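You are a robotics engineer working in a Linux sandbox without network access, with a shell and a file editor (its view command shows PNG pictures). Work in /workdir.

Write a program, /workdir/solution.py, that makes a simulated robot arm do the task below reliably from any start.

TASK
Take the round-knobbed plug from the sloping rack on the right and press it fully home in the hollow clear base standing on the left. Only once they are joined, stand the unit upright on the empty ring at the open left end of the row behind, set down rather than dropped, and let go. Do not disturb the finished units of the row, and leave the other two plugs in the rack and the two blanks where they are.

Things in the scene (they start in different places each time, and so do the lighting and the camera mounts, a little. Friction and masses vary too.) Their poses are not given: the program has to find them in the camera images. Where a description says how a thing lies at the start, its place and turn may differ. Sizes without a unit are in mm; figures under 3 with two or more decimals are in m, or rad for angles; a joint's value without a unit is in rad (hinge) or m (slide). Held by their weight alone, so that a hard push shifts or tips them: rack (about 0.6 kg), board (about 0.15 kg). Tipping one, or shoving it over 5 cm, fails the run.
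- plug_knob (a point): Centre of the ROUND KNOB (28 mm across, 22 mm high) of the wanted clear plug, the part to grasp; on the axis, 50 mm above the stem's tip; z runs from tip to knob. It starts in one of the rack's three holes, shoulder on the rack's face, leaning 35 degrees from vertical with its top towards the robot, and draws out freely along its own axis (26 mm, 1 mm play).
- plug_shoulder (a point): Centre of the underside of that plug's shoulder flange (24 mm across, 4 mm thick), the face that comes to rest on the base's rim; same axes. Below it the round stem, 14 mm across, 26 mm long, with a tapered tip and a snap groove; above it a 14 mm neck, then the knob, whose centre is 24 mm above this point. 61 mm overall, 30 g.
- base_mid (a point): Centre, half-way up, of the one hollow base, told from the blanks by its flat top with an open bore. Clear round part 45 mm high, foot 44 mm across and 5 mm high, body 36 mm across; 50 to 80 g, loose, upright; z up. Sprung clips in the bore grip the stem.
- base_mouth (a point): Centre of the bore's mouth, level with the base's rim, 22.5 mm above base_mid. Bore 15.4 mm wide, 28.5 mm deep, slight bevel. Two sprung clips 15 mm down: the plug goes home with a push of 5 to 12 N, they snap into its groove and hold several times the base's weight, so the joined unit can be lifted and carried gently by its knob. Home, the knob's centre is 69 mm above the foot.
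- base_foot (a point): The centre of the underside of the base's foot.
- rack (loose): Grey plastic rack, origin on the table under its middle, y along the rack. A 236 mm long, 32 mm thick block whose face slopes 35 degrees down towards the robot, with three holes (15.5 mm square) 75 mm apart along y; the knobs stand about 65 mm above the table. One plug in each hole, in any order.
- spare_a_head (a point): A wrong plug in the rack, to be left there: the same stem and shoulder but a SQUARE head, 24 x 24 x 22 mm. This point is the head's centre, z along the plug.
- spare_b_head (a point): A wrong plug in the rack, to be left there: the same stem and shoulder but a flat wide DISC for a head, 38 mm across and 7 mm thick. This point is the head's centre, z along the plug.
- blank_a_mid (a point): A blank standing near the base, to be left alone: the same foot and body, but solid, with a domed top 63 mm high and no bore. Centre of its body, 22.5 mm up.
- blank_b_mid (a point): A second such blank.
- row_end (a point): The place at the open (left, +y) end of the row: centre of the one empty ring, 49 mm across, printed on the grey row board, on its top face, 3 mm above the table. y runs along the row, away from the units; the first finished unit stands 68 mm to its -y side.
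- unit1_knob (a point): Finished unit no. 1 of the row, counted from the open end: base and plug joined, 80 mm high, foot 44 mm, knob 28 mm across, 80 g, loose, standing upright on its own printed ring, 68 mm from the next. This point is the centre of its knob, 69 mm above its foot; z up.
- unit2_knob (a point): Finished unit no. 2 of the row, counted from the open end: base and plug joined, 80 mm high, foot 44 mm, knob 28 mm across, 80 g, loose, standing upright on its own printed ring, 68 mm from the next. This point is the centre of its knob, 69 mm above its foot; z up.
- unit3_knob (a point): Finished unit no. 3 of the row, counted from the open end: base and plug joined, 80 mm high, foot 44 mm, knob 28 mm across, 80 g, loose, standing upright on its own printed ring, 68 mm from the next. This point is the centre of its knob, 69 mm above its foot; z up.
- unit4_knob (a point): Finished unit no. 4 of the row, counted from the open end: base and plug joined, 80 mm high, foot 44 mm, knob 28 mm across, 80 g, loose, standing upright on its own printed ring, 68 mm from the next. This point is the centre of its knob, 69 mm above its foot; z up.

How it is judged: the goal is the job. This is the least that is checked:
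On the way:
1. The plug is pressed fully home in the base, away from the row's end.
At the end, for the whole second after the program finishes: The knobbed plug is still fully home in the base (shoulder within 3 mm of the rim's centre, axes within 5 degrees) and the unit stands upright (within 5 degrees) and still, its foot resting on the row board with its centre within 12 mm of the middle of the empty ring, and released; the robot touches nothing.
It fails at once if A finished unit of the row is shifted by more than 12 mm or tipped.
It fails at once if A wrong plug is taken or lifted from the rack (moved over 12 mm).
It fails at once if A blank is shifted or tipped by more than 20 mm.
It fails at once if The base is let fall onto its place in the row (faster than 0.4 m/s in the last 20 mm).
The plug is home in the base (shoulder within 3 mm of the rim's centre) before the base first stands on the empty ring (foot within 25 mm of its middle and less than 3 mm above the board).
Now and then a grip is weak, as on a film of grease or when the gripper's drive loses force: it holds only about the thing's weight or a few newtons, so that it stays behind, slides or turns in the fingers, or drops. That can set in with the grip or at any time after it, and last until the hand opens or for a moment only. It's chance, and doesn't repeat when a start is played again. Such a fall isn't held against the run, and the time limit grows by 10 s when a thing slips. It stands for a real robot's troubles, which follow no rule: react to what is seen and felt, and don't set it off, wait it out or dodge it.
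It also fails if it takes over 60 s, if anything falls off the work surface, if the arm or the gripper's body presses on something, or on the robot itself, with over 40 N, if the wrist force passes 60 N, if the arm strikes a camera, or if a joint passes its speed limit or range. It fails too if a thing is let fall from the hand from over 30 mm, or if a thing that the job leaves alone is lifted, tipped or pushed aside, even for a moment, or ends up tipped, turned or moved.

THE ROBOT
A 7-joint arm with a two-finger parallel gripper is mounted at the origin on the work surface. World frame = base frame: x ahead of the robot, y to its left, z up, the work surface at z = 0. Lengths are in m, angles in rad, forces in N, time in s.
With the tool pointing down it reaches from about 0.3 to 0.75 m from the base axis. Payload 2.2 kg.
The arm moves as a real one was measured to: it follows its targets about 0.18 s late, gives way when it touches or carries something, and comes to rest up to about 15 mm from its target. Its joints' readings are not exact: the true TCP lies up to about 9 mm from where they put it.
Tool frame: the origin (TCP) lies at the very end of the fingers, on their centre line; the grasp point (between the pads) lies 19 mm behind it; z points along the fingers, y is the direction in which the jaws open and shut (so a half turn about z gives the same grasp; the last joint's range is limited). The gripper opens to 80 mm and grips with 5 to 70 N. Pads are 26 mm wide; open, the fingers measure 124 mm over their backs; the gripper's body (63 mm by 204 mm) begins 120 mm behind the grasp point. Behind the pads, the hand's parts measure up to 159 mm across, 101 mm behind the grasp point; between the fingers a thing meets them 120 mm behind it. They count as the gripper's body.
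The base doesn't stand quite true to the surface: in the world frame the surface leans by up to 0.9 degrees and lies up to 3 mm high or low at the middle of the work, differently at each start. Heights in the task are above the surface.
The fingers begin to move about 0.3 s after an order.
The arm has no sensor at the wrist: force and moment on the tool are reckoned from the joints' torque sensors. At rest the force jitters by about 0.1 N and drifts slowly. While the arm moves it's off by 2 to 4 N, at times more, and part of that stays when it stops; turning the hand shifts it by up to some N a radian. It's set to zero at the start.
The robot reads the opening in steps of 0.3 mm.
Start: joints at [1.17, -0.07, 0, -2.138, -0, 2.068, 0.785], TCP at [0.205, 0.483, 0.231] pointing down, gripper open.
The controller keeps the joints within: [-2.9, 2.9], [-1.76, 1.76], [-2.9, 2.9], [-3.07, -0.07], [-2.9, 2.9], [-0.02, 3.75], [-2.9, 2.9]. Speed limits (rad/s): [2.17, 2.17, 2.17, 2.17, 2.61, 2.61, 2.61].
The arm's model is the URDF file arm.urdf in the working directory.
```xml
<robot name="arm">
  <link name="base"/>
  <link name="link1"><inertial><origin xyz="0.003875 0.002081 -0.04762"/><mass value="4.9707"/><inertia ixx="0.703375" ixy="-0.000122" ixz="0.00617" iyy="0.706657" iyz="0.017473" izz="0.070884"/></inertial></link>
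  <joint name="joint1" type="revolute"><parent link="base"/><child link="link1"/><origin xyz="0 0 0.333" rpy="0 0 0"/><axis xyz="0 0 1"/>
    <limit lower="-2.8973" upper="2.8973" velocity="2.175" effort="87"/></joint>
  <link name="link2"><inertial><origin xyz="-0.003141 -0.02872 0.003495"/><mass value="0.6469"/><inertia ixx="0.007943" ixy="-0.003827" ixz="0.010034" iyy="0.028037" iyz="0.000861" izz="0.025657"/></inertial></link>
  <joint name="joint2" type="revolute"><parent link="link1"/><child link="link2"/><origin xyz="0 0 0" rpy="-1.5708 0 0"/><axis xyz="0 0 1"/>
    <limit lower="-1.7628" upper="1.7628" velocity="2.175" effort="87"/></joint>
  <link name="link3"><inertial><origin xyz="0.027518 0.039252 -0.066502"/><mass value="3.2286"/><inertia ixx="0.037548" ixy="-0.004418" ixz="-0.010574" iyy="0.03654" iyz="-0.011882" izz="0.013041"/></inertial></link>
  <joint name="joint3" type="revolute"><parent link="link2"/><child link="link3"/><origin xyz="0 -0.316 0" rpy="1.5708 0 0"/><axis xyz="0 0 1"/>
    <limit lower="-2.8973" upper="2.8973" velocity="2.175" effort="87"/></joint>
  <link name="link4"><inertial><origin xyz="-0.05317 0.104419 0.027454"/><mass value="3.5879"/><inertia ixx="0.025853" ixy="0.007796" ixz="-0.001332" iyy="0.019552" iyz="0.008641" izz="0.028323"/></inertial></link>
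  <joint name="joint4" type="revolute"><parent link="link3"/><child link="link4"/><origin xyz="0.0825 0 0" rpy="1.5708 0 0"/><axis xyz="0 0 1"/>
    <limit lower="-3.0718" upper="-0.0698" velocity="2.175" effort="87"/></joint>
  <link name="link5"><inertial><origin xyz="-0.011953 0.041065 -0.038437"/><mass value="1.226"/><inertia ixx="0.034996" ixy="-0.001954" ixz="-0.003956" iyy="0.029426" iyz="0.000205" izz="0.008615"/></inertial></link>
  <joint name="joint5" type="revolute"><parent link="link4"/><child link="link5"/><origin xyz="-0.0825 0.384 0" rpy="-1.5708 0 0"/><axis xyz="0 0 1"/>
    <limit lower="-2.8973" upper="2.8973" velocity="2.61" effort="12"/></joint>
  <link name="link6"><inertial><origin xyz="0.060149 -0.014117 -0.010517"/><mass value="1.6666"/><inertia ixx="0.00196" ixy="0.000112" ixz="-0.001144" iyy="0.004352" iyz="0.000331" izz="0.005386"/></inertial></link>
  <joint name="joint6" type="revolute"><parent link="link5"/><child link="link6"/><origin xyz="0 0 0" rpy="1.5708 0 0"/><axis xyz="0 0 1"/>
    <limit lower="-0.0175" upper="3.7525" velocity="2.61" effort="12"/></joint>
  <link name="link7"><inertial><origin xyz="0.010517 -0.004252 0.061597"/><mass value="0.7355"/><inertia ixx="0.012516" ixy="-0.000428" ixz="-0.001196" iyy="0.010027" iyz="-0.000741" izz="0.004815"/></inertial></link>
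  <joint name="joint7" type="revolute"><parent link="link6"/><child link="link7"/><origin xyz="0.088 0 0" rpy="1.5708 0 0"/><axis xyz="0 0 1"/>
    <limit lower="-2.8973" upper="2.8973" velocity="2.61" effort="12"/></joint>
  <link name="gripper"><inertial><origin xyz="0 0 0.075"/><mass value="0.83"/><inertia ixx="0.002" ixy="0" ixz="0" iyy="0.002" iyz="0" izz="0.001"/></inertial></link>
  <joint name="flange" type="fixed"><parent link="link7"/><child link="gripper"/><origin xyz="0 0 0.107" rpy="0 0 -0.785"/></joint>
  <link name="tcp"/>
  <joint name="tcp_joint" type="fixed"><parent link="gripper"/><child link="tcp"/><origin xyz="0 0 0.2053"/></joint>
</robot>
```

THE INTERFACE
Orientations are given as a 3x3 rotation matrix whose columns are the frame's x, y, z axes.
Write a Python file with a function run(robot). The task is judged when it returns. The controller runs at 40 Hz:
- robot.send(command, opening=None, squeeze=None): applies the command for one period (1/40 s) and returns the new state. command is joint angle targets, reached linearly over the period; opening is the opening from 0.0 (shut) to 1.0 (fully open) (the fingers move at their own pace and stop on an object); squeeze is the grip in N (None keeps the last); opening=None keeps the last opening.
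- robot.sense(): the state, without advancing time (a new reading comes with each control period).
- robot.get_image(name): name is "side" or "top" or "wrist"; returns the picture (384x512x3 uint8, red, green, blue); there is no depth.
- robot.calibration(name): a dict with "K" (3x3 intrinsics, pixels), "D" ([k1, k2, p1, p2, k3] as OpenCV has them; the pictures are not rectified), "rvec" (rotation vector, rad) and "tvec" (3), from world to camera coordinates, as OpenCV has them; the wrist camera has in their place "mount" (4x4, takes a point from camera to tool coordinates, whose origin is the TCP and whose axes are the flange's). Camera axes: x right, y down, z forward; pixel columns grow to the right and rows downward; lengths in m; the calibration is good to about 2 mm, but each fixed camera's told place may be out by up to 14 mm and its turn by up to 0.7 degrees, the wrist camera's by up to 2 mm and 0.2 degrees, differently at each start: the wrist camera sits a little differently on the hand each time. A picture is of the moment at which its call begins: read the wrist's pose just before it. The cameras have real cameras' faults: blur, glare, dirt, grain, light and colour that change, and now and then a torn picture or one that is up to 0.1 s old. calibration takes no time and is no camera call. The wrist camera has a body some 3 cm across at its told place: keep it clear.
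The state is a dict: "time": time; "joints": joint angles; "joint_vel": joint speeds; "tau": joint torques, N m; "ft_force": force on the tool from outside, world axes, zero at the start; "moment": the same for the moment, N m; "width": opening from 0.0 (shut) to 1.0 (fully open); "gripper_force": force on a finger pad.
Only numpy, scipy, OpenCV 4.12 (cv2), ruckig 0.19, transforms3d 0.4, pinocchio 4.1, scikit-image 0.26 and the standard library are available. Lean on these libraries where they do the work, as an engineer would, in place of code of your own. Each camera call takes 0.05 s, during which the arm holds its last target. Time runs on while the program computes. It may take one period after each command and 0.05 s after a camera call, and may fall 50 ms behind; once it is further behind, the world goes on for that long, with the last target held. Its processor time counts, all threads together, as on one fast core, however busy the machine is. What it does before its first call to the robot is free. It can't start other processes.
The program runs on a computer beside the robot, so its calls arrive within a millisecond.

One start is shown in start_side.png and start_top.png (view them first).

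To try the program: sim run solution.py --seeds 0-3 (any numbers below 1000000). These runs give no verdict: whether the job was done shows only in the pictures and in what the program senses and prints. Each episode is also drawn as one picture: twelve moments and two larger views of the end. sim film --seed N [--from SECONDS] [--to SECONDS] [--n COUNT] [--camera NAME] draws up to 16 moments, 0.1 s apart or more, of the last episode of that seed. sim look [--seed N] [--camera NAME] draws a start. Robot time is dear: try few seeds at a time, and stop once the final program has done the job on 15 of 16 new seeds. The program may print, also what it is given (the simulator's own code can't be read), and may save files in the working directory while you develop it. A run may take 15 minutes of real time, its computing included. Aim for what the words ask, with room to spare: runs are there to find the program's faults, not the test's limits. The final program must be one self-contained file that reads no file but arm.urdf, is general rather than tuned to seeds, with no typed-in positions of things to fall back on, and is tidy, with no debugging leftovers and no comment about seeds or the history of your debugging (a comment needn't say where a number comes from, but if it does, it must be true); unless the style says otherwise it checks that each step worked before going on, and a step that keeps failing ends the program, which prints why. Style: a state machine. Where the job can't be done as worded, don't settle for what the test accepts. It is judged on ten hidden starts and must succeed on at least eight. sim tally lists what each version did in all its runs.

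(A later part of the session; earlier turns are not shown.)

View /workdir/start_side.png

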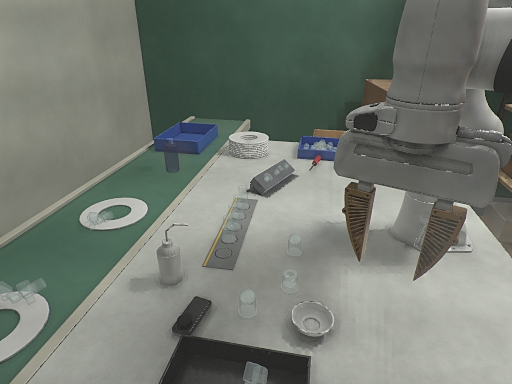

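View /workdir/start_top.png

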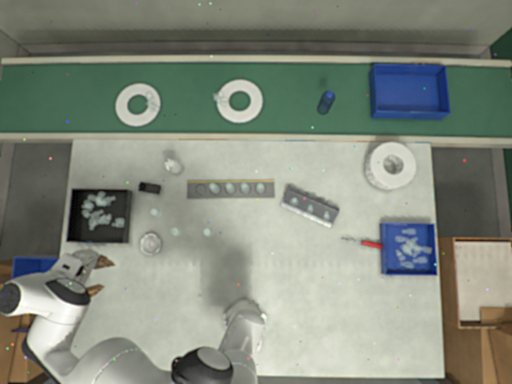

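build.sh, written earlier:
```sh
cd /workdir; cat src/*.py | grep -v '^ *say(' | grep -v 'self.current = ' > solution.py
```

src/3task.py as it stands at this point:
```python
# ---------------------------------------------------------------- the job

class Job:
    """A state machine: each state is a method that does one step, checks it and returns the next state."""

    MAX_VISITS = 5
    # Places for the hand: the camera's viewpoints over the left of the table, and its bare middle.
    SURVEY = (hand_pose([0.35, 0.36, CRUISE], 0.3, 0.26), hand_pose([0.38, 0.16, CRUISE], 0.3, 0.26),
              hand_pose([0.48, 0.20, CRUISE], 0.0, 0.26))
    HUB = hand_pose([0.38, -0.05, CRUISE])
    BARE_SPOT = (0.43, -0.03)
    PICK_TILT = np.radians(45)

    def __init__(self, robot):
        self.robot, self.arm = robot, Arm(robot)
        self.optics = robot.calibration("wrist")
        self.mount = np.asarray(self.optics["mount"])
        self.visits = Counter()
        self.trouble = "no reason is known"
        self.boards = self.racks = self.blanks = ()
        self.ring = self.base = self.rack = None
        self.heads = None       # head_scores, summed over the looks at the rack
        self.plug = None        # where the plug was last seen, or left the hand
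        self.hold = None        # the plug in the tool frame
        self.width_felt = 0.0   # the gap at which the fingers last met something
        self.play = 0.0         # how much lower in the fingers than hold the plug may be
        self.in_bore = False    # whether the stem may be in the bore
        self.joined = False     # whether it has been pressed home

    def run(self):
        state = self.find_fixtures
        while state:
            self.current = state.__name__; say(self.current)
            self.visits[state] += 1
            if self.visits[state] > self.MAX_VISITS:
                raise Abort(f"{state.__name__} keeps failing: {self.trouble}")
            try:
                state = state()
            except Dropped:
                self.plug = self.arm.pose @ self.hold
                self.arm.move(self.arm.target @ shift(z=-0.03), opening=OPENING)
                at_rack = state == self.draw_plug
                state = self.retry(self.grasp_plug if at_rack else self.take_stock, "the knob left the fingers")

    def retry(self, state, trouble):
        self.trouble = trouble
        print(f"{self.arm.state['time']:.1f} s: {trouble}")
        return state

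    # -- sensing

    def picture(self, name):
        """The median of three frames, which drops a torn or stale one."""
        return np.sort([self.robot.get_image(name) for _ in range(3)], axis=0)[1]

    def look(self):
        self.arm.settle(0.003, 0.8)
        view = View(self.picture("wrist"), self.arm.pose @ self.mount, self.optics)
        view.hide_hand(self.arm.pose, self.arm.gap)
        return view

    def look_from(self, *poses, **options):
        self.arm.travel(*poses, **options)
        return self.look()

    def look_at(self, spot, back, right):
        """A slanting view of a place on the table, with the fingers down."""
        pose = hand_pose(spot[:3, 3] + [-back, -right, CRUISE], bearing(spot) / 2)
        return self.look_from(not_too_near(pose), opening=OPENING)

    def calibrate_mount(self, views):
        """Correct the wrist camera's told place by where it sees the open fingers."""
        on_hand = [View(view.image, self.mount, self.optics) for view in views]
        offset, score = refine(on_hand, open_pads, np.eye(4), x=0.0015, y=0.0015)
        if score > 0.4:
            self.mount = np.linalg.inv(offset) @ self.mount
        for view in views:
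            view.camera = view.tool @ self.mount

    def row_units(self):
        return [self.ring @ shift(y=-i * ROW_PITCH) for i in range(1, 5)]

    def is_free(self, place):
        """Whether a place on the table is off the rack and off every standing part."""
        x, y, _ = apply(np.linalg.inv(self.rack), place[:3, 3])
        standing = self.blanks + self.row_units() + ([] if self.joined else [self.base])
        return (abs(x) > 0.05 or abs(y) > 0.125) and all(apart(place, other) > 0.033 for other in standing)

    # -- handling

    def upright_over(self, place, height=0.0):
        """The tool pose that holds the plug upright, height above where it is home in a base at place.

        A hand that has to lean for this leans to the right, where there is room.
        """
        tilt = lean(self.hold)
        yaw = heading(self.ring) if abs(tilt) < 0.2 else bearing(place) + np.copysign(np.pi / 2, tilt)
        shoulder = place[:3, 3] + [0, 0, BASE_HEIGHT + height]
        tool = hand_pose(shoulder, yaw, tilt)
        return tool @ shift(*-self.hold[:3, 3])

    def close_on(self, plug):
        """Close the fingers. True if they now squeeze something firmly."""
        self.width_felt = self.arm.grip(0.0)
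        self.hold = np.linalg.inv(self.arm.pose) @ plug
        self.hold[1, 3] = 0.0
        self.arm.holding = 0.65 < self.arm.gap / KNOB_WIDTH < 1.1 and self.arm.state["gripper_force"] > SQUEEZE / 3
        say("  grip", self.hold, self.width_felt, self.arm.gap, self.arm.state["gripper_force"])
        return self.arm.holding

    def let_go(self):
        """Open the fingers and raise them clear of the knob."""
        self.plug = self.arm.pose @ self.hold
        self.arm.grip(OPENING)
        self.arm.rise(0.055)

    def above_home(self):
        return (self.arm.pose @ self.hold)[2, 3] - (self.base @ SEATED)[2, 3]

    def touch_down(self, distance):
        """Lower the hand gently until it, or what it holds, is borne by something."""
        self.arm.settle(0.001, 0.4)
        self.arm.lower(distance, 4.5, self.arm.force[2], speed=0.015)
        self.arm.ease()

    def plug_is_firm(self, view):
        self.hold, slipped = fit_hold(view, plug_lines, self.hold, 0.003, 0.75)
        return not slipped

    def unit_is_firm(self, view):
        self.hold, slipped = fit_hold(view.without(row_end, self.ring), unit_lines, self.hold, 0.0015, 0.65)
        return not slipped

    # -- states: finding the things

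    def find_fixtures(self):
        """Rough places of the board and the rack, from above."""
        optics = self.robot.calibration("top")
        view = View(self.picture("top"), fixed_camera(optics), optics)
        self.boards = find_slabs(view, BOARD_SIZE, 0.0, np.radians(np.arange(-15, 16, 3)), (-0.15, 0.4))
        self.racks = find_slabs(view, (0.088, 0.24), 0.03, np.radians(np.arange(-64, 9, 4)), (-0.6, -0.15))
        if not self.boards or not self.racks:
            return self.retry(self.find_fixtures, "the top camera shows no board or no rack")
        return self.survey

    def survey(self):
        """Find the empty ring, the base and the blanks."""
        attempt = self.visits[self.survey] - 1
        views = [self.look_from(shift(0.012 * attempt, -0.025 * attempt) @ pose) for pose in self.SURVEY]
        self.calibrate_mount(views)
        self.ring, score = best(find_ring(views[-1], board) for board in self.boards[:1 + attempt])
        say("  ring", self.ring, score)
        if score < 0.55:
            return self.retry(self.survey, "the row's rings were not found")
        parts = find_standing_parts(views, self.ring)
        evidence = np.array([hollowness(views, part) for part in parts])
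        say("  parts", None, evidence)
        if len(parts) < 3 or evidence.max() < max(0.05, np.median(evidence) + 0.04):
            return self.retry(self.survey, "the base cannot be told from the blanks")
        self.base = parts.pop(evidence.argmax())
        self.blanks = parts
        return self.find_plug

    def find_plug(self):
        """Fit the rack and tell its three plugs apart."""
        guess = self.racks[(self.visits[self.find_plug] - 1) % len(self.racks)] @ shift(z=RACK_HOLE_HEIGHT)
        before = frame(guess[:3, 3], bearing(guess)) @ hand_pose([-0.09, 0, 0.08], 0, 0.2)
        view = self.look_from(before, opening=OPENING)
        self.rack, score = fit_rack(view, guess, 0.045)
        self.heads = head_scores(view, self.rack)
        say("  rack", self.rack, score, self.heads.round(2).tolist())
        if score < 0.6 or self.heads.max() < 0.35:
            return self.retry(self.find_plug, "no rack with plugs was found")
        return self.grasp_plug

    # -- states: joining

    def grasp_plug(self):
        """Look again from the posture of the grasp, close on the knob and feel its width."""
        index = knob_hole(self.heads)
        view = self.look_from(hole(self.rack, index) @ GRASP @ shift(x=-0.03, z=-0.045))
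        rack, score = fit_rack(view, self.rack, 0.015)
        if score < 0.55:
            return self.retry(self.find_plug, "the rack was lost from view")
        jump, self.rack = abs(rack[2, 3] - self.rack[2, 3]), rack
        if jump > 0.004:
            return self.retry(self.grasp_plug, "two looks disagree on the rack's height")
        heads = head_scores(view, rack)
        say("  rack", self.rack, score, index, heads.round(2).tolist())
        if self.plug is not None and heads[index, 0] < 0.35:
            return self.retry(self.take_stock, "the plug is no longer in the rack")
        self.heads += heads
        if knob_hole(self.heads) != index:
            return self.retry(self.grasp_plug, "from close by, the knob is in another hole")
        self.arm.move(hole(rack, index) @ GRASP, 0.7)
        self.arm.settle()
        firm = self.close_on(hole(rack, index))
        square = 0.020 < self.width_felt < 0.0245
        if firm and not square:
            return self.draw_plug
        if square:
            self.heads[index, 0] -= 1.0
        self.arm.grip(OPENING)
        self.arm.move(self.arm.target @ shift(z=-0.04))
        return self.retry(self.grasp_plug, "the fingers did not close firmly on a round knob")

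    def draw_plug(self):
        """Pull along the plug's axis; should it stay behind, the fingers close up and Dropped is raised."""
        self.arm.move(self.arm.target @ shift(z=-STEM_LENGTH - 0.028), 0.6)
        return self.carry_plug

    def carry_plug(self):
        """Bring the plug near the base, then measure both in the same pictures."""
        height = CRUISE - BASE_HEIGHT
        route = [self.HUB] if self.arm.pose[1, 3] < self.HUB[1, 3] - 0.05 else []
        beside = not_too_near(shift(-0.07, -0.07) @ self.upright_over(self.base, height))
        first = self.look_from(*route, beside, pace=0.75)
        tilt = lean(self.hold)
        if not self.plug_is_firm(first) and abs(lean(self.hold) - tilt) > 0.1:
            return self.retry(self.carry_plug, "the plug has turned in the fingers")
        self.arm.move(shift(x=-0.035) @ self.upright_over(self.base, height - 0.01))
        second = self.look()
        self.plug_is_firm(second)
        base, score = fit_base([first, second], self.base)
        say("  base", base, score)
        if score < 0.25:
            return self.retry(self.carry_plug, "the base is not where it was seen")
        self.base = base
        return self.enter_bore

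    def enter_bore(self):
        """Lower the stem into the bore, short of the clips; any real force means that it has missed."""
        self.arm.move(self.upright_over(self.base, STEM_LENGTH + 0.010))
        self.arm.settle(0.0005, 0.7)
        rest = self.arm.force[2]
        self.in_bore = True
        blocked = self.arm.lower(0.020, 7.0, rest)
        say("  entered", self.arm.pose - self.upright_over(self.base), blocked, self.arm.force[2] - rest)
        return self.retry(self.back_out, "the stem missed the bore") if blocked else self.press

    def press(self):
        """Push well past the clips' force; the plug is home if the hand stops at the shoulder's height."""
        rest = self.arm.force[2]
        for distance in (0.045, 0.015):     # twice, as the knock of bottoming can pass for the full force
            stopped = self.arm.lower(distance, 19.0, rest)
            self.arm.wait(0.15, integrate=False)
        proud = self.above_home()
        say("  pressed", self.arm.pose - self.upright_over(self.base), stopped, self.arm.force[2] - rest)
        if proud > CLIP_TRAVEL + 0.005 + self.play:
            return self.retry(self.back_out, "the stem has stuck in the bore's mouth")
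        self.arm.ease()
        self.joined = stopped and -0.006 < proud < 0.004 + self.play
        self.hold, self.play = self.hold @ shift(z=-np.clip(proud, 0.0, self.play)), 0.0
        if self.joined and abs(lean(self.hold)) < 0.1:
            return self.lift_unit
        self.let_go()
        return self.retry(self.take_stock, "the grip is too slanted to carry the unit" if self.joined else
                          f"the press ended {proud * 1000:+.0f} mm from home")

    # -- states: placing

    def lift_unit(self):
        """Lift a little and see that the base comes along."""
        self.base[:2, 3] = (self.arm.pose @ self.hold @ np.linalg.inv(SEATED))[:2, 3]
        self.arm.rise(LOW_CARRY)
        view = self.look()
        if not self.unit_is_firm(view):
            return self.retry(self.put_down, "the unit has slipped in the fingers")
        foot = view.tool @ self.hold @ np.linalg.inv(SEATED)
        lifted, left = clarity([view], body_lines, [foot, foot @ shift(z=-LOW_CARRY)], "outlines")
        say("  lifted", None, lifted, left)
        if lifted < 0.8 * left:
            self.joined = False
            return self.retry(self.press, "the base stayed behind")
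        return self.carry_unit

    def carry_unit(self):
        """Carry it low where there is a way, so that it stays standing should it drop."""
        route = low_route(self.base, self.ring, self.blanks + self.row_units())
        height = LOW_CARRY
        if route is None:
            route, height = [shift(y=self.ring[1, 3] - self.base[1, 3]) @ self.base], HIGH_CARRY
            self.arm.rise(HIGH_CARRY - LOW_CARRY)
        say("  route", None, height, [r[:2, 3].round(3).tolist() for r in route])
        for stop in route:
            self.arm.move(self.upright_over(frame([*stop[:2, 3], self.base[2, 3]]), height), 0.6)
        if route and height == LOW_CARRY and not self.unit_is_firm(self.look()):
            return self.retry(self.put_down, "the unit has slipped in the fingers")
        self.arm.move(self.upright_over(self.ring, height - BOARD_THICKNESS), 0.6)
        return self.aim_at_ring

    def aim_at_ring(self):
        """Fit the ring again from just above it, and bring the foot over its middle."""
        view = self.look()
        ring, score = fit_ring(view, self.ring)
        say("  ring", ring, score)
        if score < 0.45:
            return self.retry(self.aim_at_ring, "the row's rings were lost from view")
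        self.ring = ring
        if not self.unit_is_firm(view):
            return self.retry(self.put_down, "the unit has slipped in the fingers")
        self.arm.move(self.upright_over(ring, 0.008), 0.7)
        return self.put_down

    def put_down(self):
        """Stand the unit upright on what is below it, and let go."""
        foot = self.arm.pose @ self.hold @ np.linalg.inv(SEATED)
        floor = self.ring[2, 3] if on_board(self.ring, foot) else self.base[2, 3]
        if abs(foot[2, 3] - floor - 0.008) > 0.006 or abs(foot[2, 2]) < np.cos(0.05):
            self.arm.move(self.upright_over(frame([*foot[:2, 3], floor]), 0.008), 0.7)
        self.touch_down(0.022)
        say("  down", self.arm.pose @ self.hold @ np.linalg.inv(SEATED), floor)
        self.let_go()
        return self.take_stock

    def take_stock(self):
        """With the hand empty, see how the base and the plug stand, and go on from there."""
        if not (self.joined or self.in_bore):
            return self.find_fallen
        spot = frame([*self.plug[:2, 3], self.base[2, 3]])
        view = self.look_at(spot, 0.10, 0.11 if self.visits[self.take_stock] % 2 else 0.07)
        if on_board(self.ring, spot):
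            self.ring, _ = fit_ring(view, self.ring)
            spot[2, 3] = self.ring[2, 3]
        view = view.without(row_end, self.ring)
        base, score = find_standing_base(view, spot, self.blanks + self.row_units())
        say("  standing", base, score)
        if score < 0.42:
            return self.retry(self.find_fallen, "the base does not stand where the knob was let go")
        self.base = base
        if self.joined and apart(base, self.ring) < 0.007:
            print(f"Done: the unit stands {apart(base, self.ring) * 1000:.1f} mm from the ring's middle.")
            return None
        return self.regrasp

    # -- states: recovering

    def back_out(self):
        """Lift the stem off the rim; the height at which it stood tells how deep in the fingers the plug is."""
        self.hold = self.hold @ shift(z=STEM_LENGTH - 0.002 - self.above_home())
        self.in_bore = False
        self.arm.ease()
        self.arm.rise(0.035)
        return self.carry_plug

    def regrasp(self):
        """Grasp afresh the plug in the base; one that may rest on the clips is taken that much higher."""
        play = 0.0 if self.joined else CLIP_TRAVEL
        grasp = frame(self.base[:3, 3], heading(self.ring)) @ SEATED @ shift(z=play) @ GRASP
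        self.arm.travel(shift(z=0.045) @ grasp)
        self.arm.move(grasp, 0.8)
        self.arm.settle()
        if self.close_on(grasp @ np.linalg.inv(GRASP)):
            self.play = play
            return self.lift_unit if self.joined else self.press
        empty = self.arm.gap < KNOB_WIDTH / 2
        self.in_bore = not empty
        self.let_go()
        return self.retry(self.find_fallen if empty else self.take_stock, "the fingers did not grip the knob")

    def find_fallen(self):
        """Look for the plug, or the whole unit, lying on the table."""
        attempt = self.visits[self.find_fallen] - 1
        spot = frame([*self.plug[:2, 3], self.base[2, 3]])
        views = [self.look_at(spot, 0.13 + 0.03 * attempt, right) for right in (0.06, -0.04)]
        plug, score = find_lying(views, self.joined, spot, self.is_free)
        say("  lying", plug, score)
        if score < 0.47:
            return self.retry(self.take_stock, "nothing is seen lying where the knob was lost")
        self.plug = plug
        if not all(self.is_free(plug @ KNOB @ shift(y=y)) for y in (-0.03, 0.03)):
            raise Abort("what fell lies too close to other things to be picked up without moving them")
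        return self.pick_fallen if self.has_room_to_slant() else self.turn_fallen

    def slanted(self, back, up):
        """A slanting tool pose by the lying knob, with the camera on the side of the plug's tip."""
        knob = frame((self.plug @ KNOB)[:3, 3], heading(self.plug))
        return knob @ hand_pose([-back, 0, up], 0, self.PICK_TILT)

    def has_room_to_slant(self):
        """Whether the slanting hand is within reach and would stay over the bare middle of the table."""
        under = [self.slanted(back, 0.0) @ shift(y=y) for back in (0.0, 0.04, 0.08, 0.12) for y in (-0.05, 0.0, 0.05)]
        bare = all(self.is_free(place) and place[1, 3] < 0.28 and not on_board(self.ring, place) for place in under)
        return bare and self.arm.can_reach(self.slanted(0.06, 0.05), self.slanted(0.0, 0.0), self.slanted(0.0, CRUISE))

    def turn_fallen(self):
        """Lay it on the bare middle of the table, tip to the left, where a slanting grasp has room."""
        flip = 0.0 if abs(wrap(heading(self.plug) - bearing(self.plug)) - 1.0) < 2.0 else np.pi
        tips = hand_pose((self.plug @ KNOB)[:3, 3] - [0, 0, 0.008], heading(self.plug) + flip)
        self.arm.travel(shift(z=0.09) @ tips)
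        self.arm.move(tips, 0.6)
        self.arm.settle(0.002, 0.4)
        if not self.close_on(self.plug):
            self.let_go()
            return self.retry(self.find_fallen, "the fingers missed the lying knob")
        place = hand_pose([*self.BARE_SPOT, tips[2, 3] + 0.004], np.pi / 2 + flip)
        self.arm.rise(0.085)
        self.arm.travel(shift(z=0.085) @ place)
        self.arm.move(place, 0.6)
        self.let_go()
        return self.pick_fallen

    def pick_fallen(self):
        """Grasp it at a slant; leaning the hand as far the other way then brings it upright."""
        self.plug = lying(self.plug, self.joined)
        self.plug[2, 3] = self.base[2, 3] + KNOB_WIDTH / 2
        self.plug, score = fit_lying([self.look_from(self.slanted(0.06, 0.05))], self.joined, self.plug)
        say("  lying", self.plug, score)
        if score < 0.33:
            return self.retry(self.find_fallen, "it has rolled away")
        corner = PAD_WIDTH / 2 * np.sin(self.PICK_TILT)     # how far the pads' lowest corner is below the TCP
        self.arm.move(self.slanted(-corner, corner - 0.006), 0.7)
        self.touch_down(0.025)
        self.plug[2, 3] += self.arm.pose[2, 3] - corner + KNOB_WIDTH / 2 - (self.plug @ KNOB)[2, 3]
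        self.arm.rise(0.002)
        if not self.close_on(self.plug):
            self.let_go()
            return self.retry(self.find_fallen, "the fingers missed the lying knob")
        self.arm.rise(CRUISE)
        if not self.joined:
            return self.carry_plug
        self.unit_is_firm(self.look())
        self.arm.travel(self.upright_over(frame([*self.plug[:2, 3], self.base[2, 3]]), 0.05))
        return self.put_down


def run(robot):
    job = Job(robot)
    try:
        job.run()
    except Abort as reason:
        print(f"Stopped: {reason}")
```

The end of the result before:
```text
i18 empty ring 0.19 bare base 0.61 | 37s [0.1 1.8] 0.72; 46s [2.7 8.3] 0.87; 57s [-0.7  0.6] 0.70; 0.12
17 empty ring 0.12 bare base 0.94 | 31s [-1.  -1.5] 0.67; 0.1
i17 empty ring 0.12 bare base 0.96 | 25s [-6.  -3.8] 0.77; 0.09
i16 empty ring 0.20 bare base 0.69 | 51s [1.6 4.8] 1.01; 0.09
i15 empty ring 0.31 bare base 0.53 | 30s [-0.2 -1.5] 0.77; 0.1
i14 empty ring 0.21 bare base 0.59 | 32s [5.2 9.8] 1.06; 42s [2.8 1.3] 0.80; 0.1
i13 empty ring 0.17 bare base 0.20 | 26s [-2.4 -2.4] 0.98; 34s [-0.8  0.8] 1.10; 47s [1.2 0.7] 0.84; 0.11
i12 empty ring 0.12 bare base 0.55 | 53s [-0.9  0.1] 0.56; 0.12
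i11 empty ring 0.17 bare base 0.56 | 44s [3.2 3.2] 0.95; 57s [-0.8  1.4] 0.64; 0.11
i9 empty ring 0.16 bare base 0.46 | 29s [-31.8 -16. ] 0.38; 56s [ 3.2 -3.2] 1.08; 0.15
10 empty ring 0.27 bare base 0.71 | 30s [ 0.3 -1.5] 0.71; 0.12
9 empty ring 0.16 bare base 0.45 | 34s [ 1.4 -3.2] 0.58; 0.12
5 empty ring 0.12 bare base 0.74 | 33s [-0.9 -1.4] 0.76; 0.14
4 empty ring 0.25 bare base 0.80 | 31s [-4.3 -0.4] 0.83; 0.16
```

```bash
cd /workdir && sed -i 's/if score < 0.42:/if score < 0.46:/' src/3task.py && sh dev/build.sh && awk 'length>120' solution.py | wc -l && md5sum solution.py && sim run solution.py --seeds 100-103
```

```text
0
3a49ff5a56339d50e2aa867ef592208c  solution.py
seed 100: ran (32.74 s, 1.82 s of it while the program computed)
  peaks (forces smoothed over 0.04 s; joint_speed as a share of its limit): {'wrist_N': 24.26, 'joint_speed': 0.62}
  printed:
    Done: the unit stands 0.6 mm from the ring's middle.
seed 101: ran (33.92 s, 2.04 s of it while the program computed)
  peaks (forces smoothed over 0.04 s; joint_speed as a share of its limit): {'wrist_N': 20.77, 'joint_speed': 0.61}
  printed:
    Done: the unit stands 0.4 mm from the ring's middle.
seed 102: ran (34.84 s, 1.84 s of it while the program computed)
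  peaks (forces smoothed over 0.04 s; joint_speed as a share of its limit): {'wrist_N': 22.21, 'joint_speed': 0.6}
  printed:
    Done: the unit stands 0.4 mm from the ring's middle.
seed 103: ran (36.12 s, 2.42 s of it while the program computed)
  peaks (forces smoothed over 0.04 s; joint_speed as a share of its limit): {'wrist_N': 22.56, 'joint_speed': 0.62}
  printed:
    8.6 s: no rack with plugs was found
    Done: the unit stands 2.5 mm from the ring's middle.
seed 100 drawn, picture: /workdir/pics/film_40_100.png
seed 101 drawn, picture: /workdir/pics/film_40_101.png
seed 102 drawn, picture: /workdir/pics/film_40_102.png
seed 103 drawn, picture: /workdir/pics/film_40_103.png
4 run
```

View /workdir/pics/film_40_103.png

View /workdir/pics/film_40_100.png

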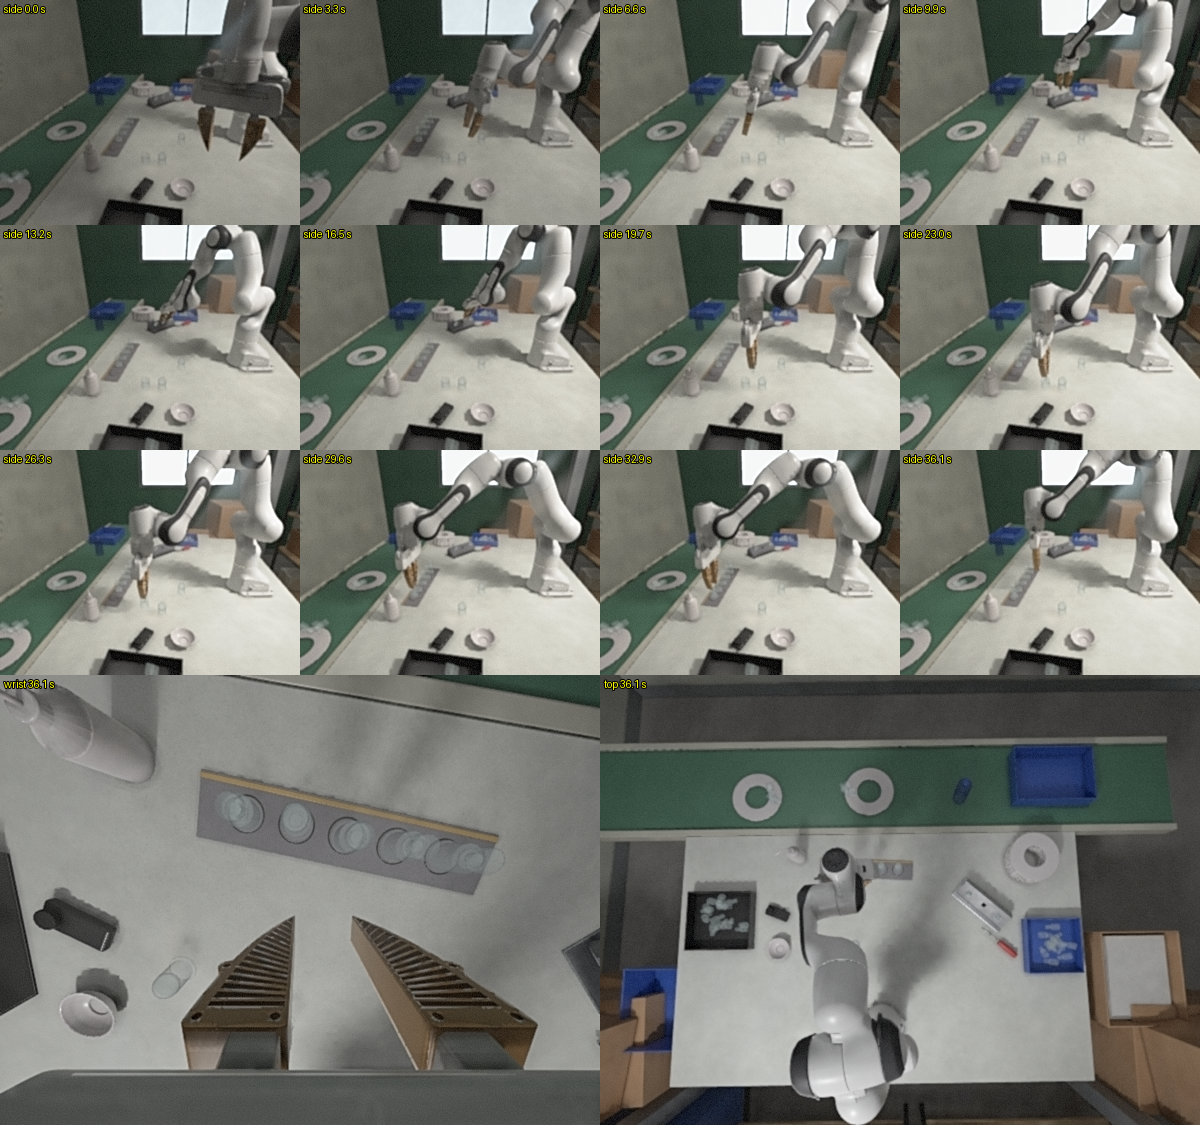

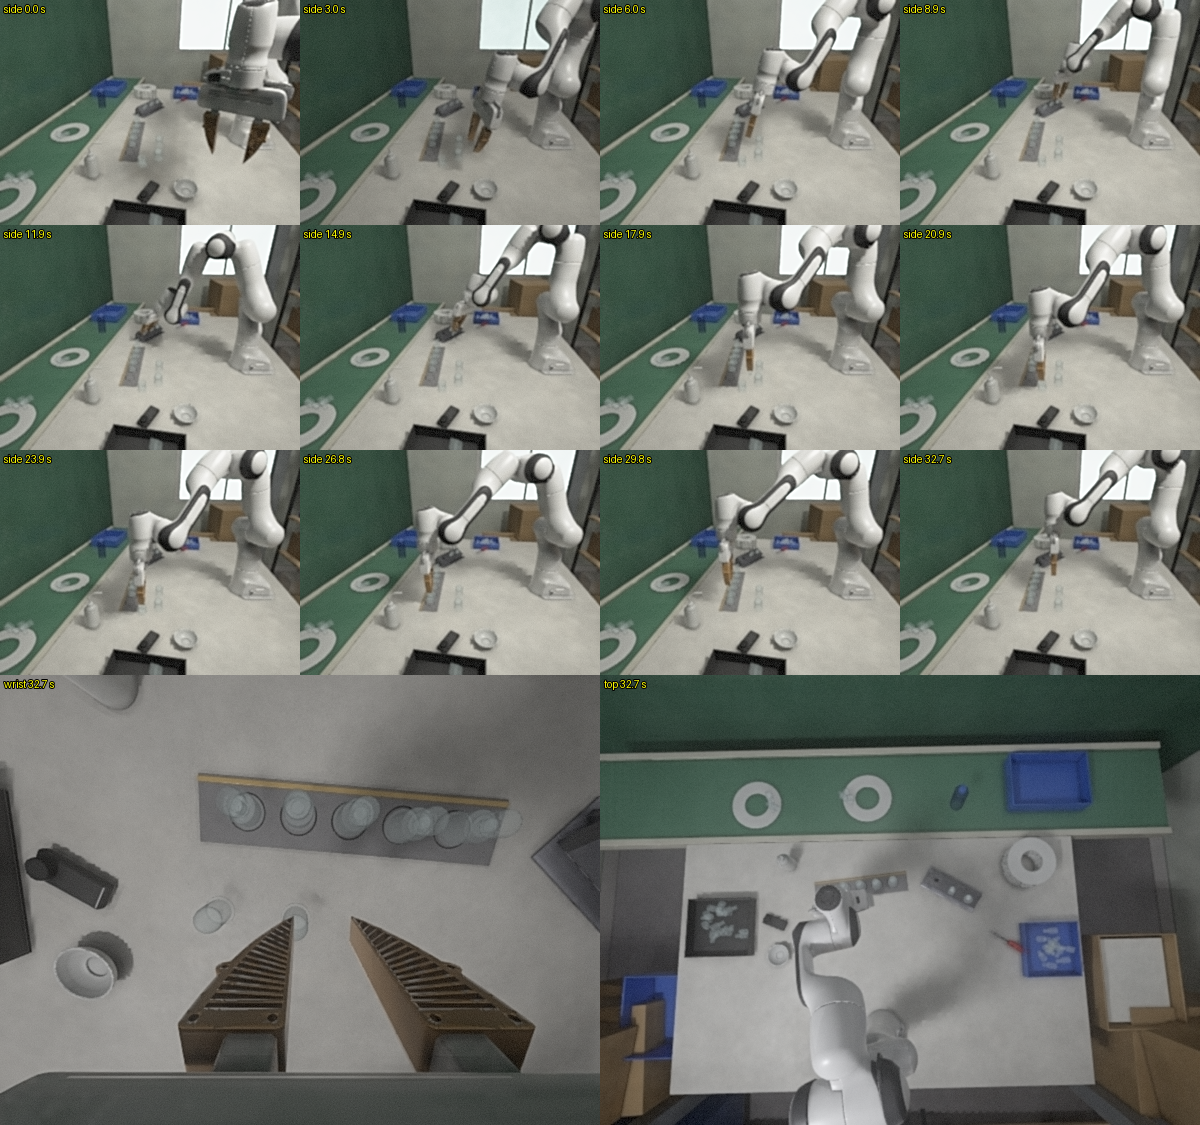

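```bash
cd /workdir && sim run solution.py --seeds 104-109
```

```text
seed 104: ran (34.31 s, 1.88 s of it while the program computed)
  peaks (forces smoothed over 0.04 s; joint_speed as a share of its limit): {'wrist_N': 23.04, 'joint_speed': 0.62}
  printed:
    Done: the unit stands 1.7 mm from the ring's middle.
seed 105: ran (32.57 s, 1.99 s of it while the program computed)
  peaks (forces smoothed over 0.04 s; joint_speed as a share of its limit): {'wrist_N': 22.46, 'joint_speed': 0.6}
  printed:
    Done: the unit stands 0.8 mm from the ring's middle.
seed 106: ran (36.23 s, 2.08 s of it while the program computed)
  peaks (forces smoothed over 0.04 s; joint_speed as a share of its limit): {'wrist_N': 19.93, 'joint_speed': 0.6}
  printed:
    Done: the unit stands 1.2 mm from the ring's middle.
seed 107: ran (35.84 s, 2.09 s of it while the program computed)
  peaks (forces smoothed over 0.04 s; joint_speed as a share of its limit): {'wrist_N': 22.78, 'joint_speed': 0.6}
  printed:
    Done: the unit stands 0.9 mm from the ring's middle.
seed 108: ran (34.66 s, 1.26 s of it while the program computed)
  peaks (forces smoothed over 0.04 s; joint_speed as a share of its limit): {'wrist_N': 21.29, 'joint_speed': 0.63}
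  printed:
    Done: the unit stands 1.0 mm from the ring's middle.
seed 109: ran (32.96 s, 1.23 s of it while the program computed)
  peaks (forces smoothed over 0.04 s; joint_speed as a share of its limit): {'wrist_N': 22.44, 'joint_speed': 0.6}
  printed:
    Done: the unit stands 0.4 mm from the ring's middle.
seed 104 drawn, picture: /workdir/pics/film_46_104.png
seed 105 drawn, picture: /workdir/pics/film_46_105.png
seed 106 drawn, picture: /workdir/pics/film_46_106.png
seed 107 drawn, picture: /workdir/pics/film_46_107.png
seed 108 drawn, picture: /workdir/pics/film_46_108.png
seed 109 drawn, picture: /workdir/pics/film_46_109.png
6 run
```

```bash
cd /workdir && sim run solution.py --seeds 110-115
```

```text
seed 110: ran (35.68 s, 2.05 s of it while the program computed)
  peaks (forces smoothed over 0.04 s; joint_speed as a share of its limit): {'wrist_N': 21.52, 'joint_speed': 0.6}
  printed:
    Done: the unit stands 0.5 mm from the ring's middle.
seed 111: ran (33.69 s, 1.94 s of it while the program computed)
  peaks (forces smoothed over 0.04 s; joint_speed as a share of its limit): {'wrist_N': 22.56, 'joint_speed': 0.61}
  printed:
    Done: the unit stands 2.3 mm from the ring's middle.
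seed 112: ran (32.73 s, 1.48 s of it while the program computed)
  peaks (forces smoothed over 0.04 s; joint_speed as a share of its limit): {'wrist_N': 22.17, 'joint_speed': 0.62}
  printed:
    Done: the unit stands 1.1 mm from the ring's middle.
seed 113: ran (33.0 s, 1.77 s of it while the program computed)
  peaks (forces smoothed over 0.04 s; joint_speed as a share of its limit): {'wrist_N': 23.37, 'joint_speed': 0.62}
  printed:
    Done: the unit stands 1.9 mm from the ring's middle.
seed 114: ran (32.62 s, 1.1 s of it while the program computed)
  peaks (forces smoothed over 0.04 s; joint_speed as a share of its limit): {'wrist_N': 23.55, 'joint_speed': 0.6}
  printed:
    Done: the unit stands 0.2 mm from the ring's middle.
seed 115: ran (40.51 s, 1.26 s of it while the program computed)
  peaks (forces smoothed over 0.04 s; joint_speed as a share of its limit): {'wrist_N': 20.95, 'joint_speed': 0.61}
  printed:
    13.9 s: the knob left the fingers
    Done: the unit stands 3.1 mm from the ring's middle.
seed 110 drawn, picture: /workdir/pics/film_52_110.png
seed 111 drawn, picture: /workdir/pics/film_52_111.png
seed 112 drawn, picture: /workdir/pics/film_52_112.png
seed 113 drawn, picture: /workdir/pics/film_52_113.png
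seed 114 drawn, picture: /workdir/pics/film_52_114.png
seed 115 drawn, picture: /workdir/pics/film_52_115.png
6 run
```

```bash
cd /workdir && python3 -c "
import cv2,glob,numpy as np
T=[]
for s in range(100,116):
    im=cv2.imread(glob.glob(f'pics/film_*_{s}.png')[0])
    w=im[735:1045,60:560];t=cv2.resize(im[835:990,895:1045],(300,310),interpolation=2)
    x=np.hstack([w,t]).astype('f4');x=np.clip((x-30)*1.45,0,255).astype('u1');cv2.putText(x,str(s),(5,20),0,.7,(0,255,255),2);T.append(x)
for k in (0,1):cv2.imwrite(f'dev/o{k}.png',np.vstack([np.hstack(T[8*k+i:8*k+i+2]) for i in range(0,8,2)]))"
sim film --seed 115 --from 12 --to 21 --camera wrist; sim tally | tail -30; md5sum solution.py; grep -n "#" solution.py | grep -v -- "# --"; grep -nE "say\(|current|seed" solution.py
python3 - <<'E'
import ast,re
src=open('/workdir/solution.py').read();t=ast.parse(src)
names={n.name for n in ast.walk(t) if isinstance(n,(ast.FunctionDef,ast.ClassDef))}|{n.id for n in ast.walk(t) if isinstance(n,ast.Name)}|{a.asname or a.name for n in ast.walk(t) if isinstance(n,(ast.Import,ast.ImportFrom)) for a in n.names}
import builtins
print('used once:',[n for n in names if len(re.findall(r'\b'+n+r'\b',src))<2 and not hasattr(builtins,n)])
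E
```

View /workdir/dev/o0.png

View /workdir/dev/o1.png

```text
picture: /workdir/pics/part_2_115.png
versions 1-10: 25 runs
version 11, dev/run.py: 1 runs, on seeds 11; peak wrist force 23 N, highest fall 60 mm, largest shift of a thing to be left alone 0 mm
version 12, dev/run.py: 1 runs, on seeds 12; peak wrist force 23 N, highest fall 0 mm, largest shift of a thing to be left alone 2 mm
version 13, dev/run.py: 1 runs, on seeds 13; peak wrist force 23 N, highest fall 0 mm, largest shift of a thing to be left alone 0 mm
version 14, dev/run.py: 1 runs, on seeds 14; peak wrist force 24 N, highest fall 7 mm, largest shift of a thing to be left alone 0 mm
version 15, dev/run.py: 1 runs, on seeds 15; peak wrist force 18 N, highest fall 0 mm, largest shift of a thing to be left alone 0 mm
version 16, dev/run.py: 1 runs, on seeds 16; peak wrist force 31 N, highest fall 52 mm, largest shift of a thing to be left alone 0 mm
version 17, dev/run.py: 1 runs, on seeds 17; peak wrist force 23 N, highest fall 5 mm, largest shift of a thing to be left alone 4 mm
version 18, dev/run.py: 1 runs, on seeds 9; peak wrist force 23 N, highest fall 30 mm, largest shift of a thing to be left alone 0 mm
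version 19, dev/run.py: 1 runs, on seeds 17; peak wrist force 23 N, highest fall 48 mm, largest shift of a thing to be left alone 5 mm
version 20, dev/run.py: 1 runs, on seeds 17; peak wrist force 23 N, highest fall 0 mm, largest shift of a thing to be left alone 0 mm
version 21, dev/run.py: 1 runs, on seeds 18; peak wrist force 25 N, highest fall 0 mm, largest shift of a thing to be left alone 0 mm
version 22, solution.py as it stands: 16 runs, on seeds 100-115; peak wrist force 24 N, highest fall 1 mm, largest shift of a thing to be left alone 0 mm
3a49ff5a56339d50e2aa867ef592208c  solution.py
22:OPENING = 0.65              # share of MAX_GAP that clears a knob and its neighbours
26:CLIP_TRAVEL = 0.009         # how far from home a plug rests on the clips
29:TIP_CLEARANCE = 0.007       # of the finger tips above the shoulder of a grasped plug
36:RING_OFFSET = 2 * ROW_PITCH  # from the middle of the board
37:CRUISE = 0.12               # height at which the fingers, or a held plug's shoulder, clear all parts
38:LOW_CARRY, HIGH_CARRY = 0.016, 0.078    # of a unit's foot: round the blanks, or over them
39:LINE_INSET = 0.001          # the dark line round a clear part shows this far inside its outline
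107:GRASP = hand_pose([0, 0, TIP_CLEARANCE])    # the tool in the plug's frame
108:SEATED = shift(z=BASE_HEIGHT)               # the plug in the base's frame, when home
109:KNOB = shift(z=KNOB_CENTRE)                 # the knob's centre in the plug's frame
381:# A shape maps the eye's place, in the thing's own frame, to the line segments seen of the thing.
816:    # Places for the hand: the camera's viewpoints over the left of the table, and its bare middle.
831:        self.heads = None       # head_scores, summed over the looks at the rack
832:        self.plug = None        # where the plug was last seen, or left the hand
833:        self.hold = None        # the plug in the tool frame
834:        self.width_felt = 0.0   # the gap at which the fingers last met something
835:        self.play = 0.0         # how much lower in the fingers than hold the plug may be
836:        self.in_bore = False    # whether the stem may be in the bore
837:        self.joined = False     # whether it has been pressed home
1045:        for distance in (0.045, 0.015):     # twice, as the knock of bottoming can pass for the full force
1204:        corner = PAD_WIDTH / 2 * np.sin(self.PICK_TILT)     # how far the pads' lowest corner is below the TCP
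used once: []
```

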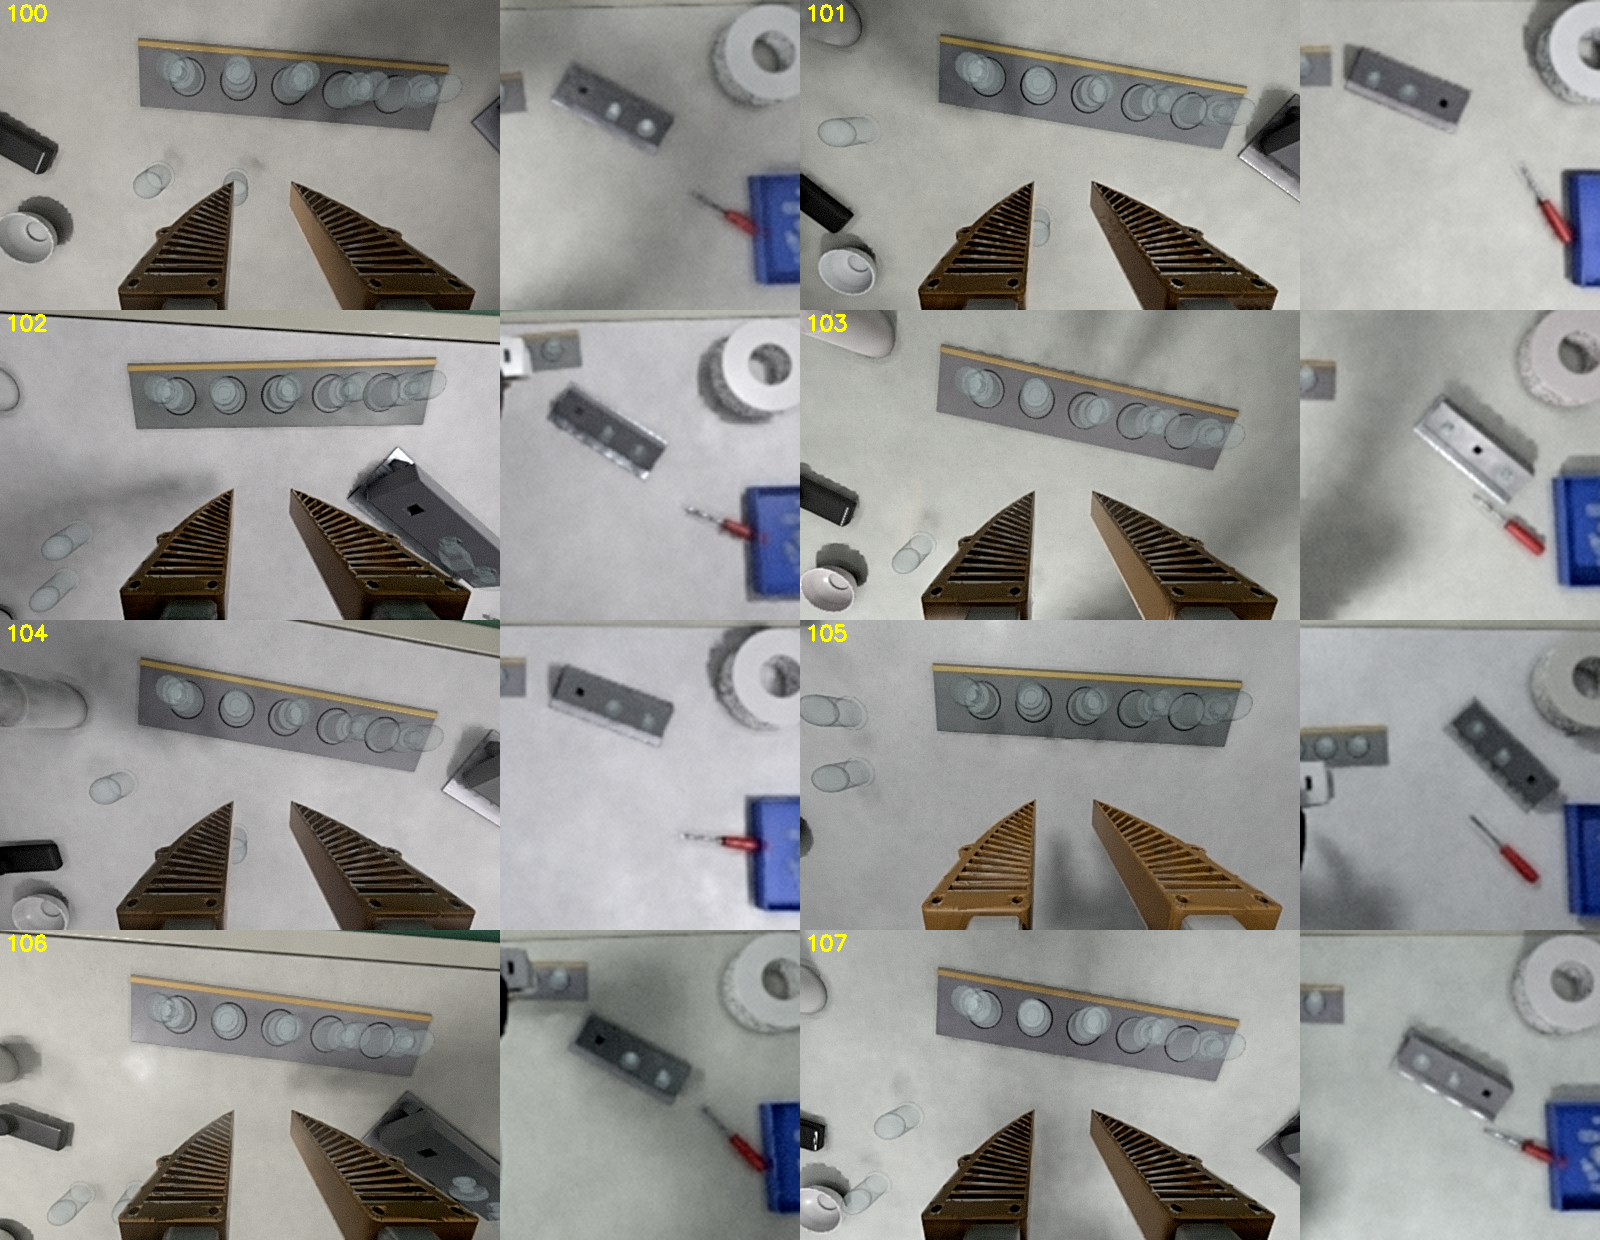

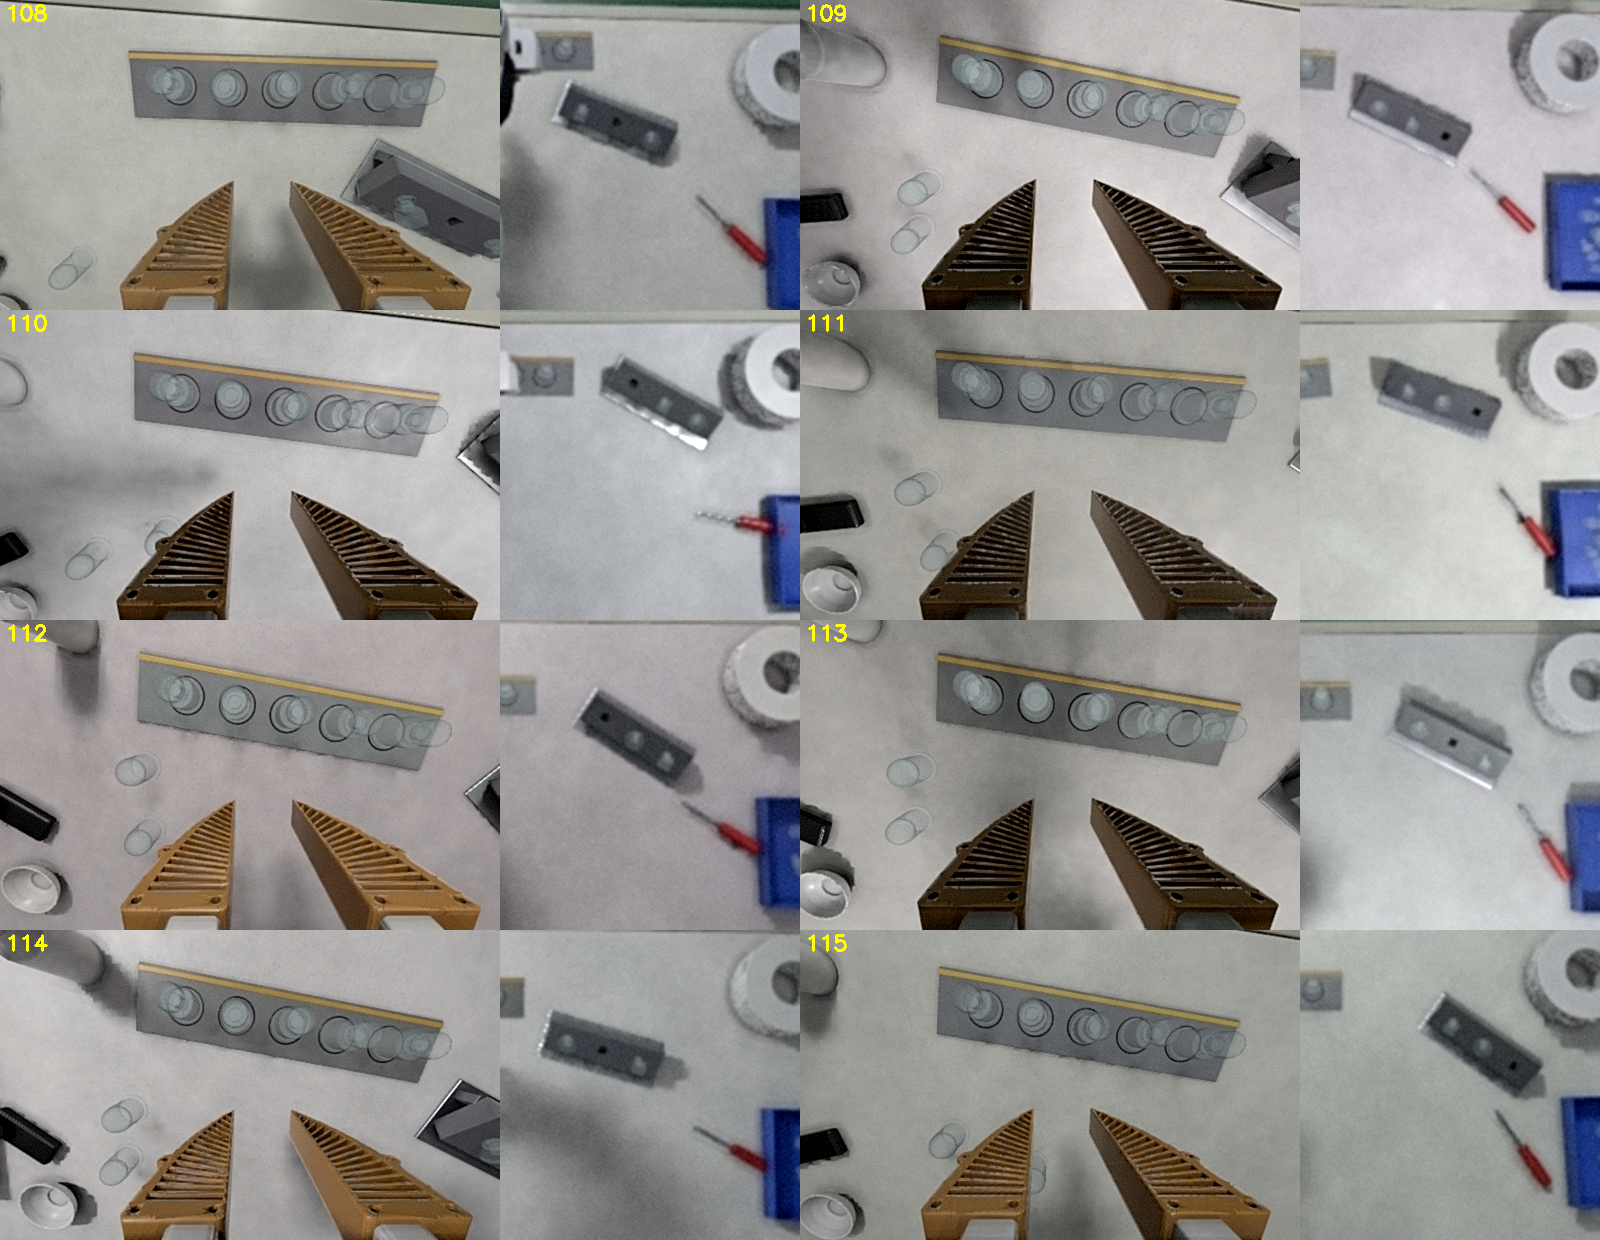

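View /workdir/pics/part_2_115.png

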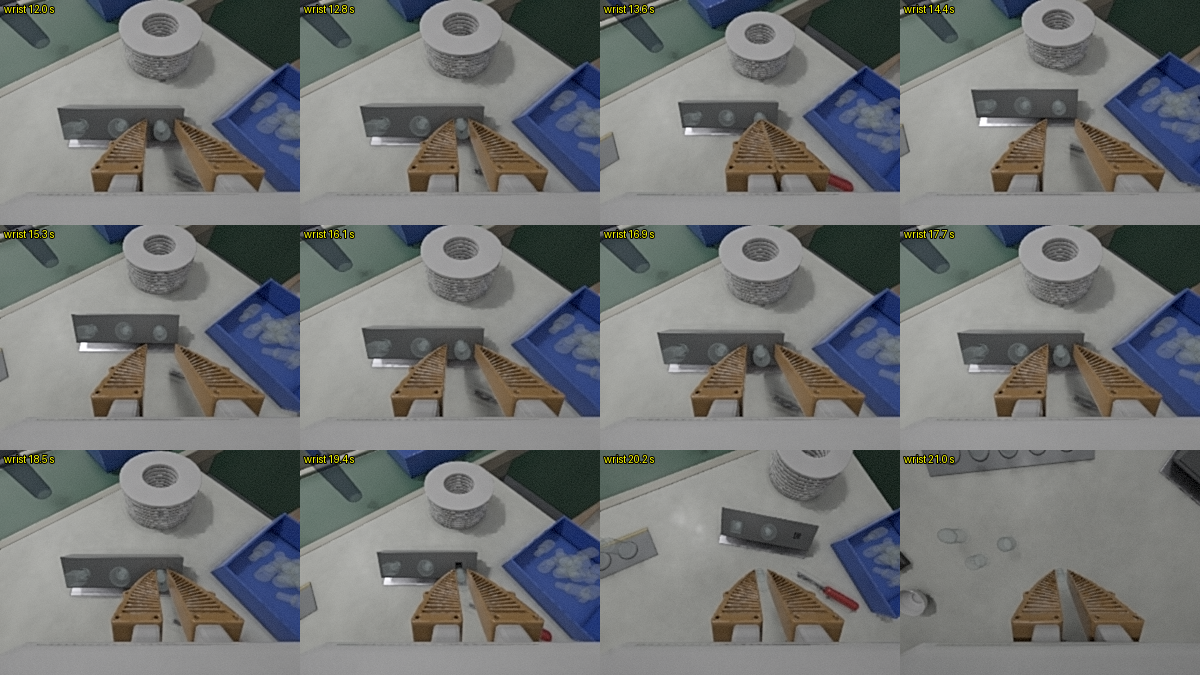

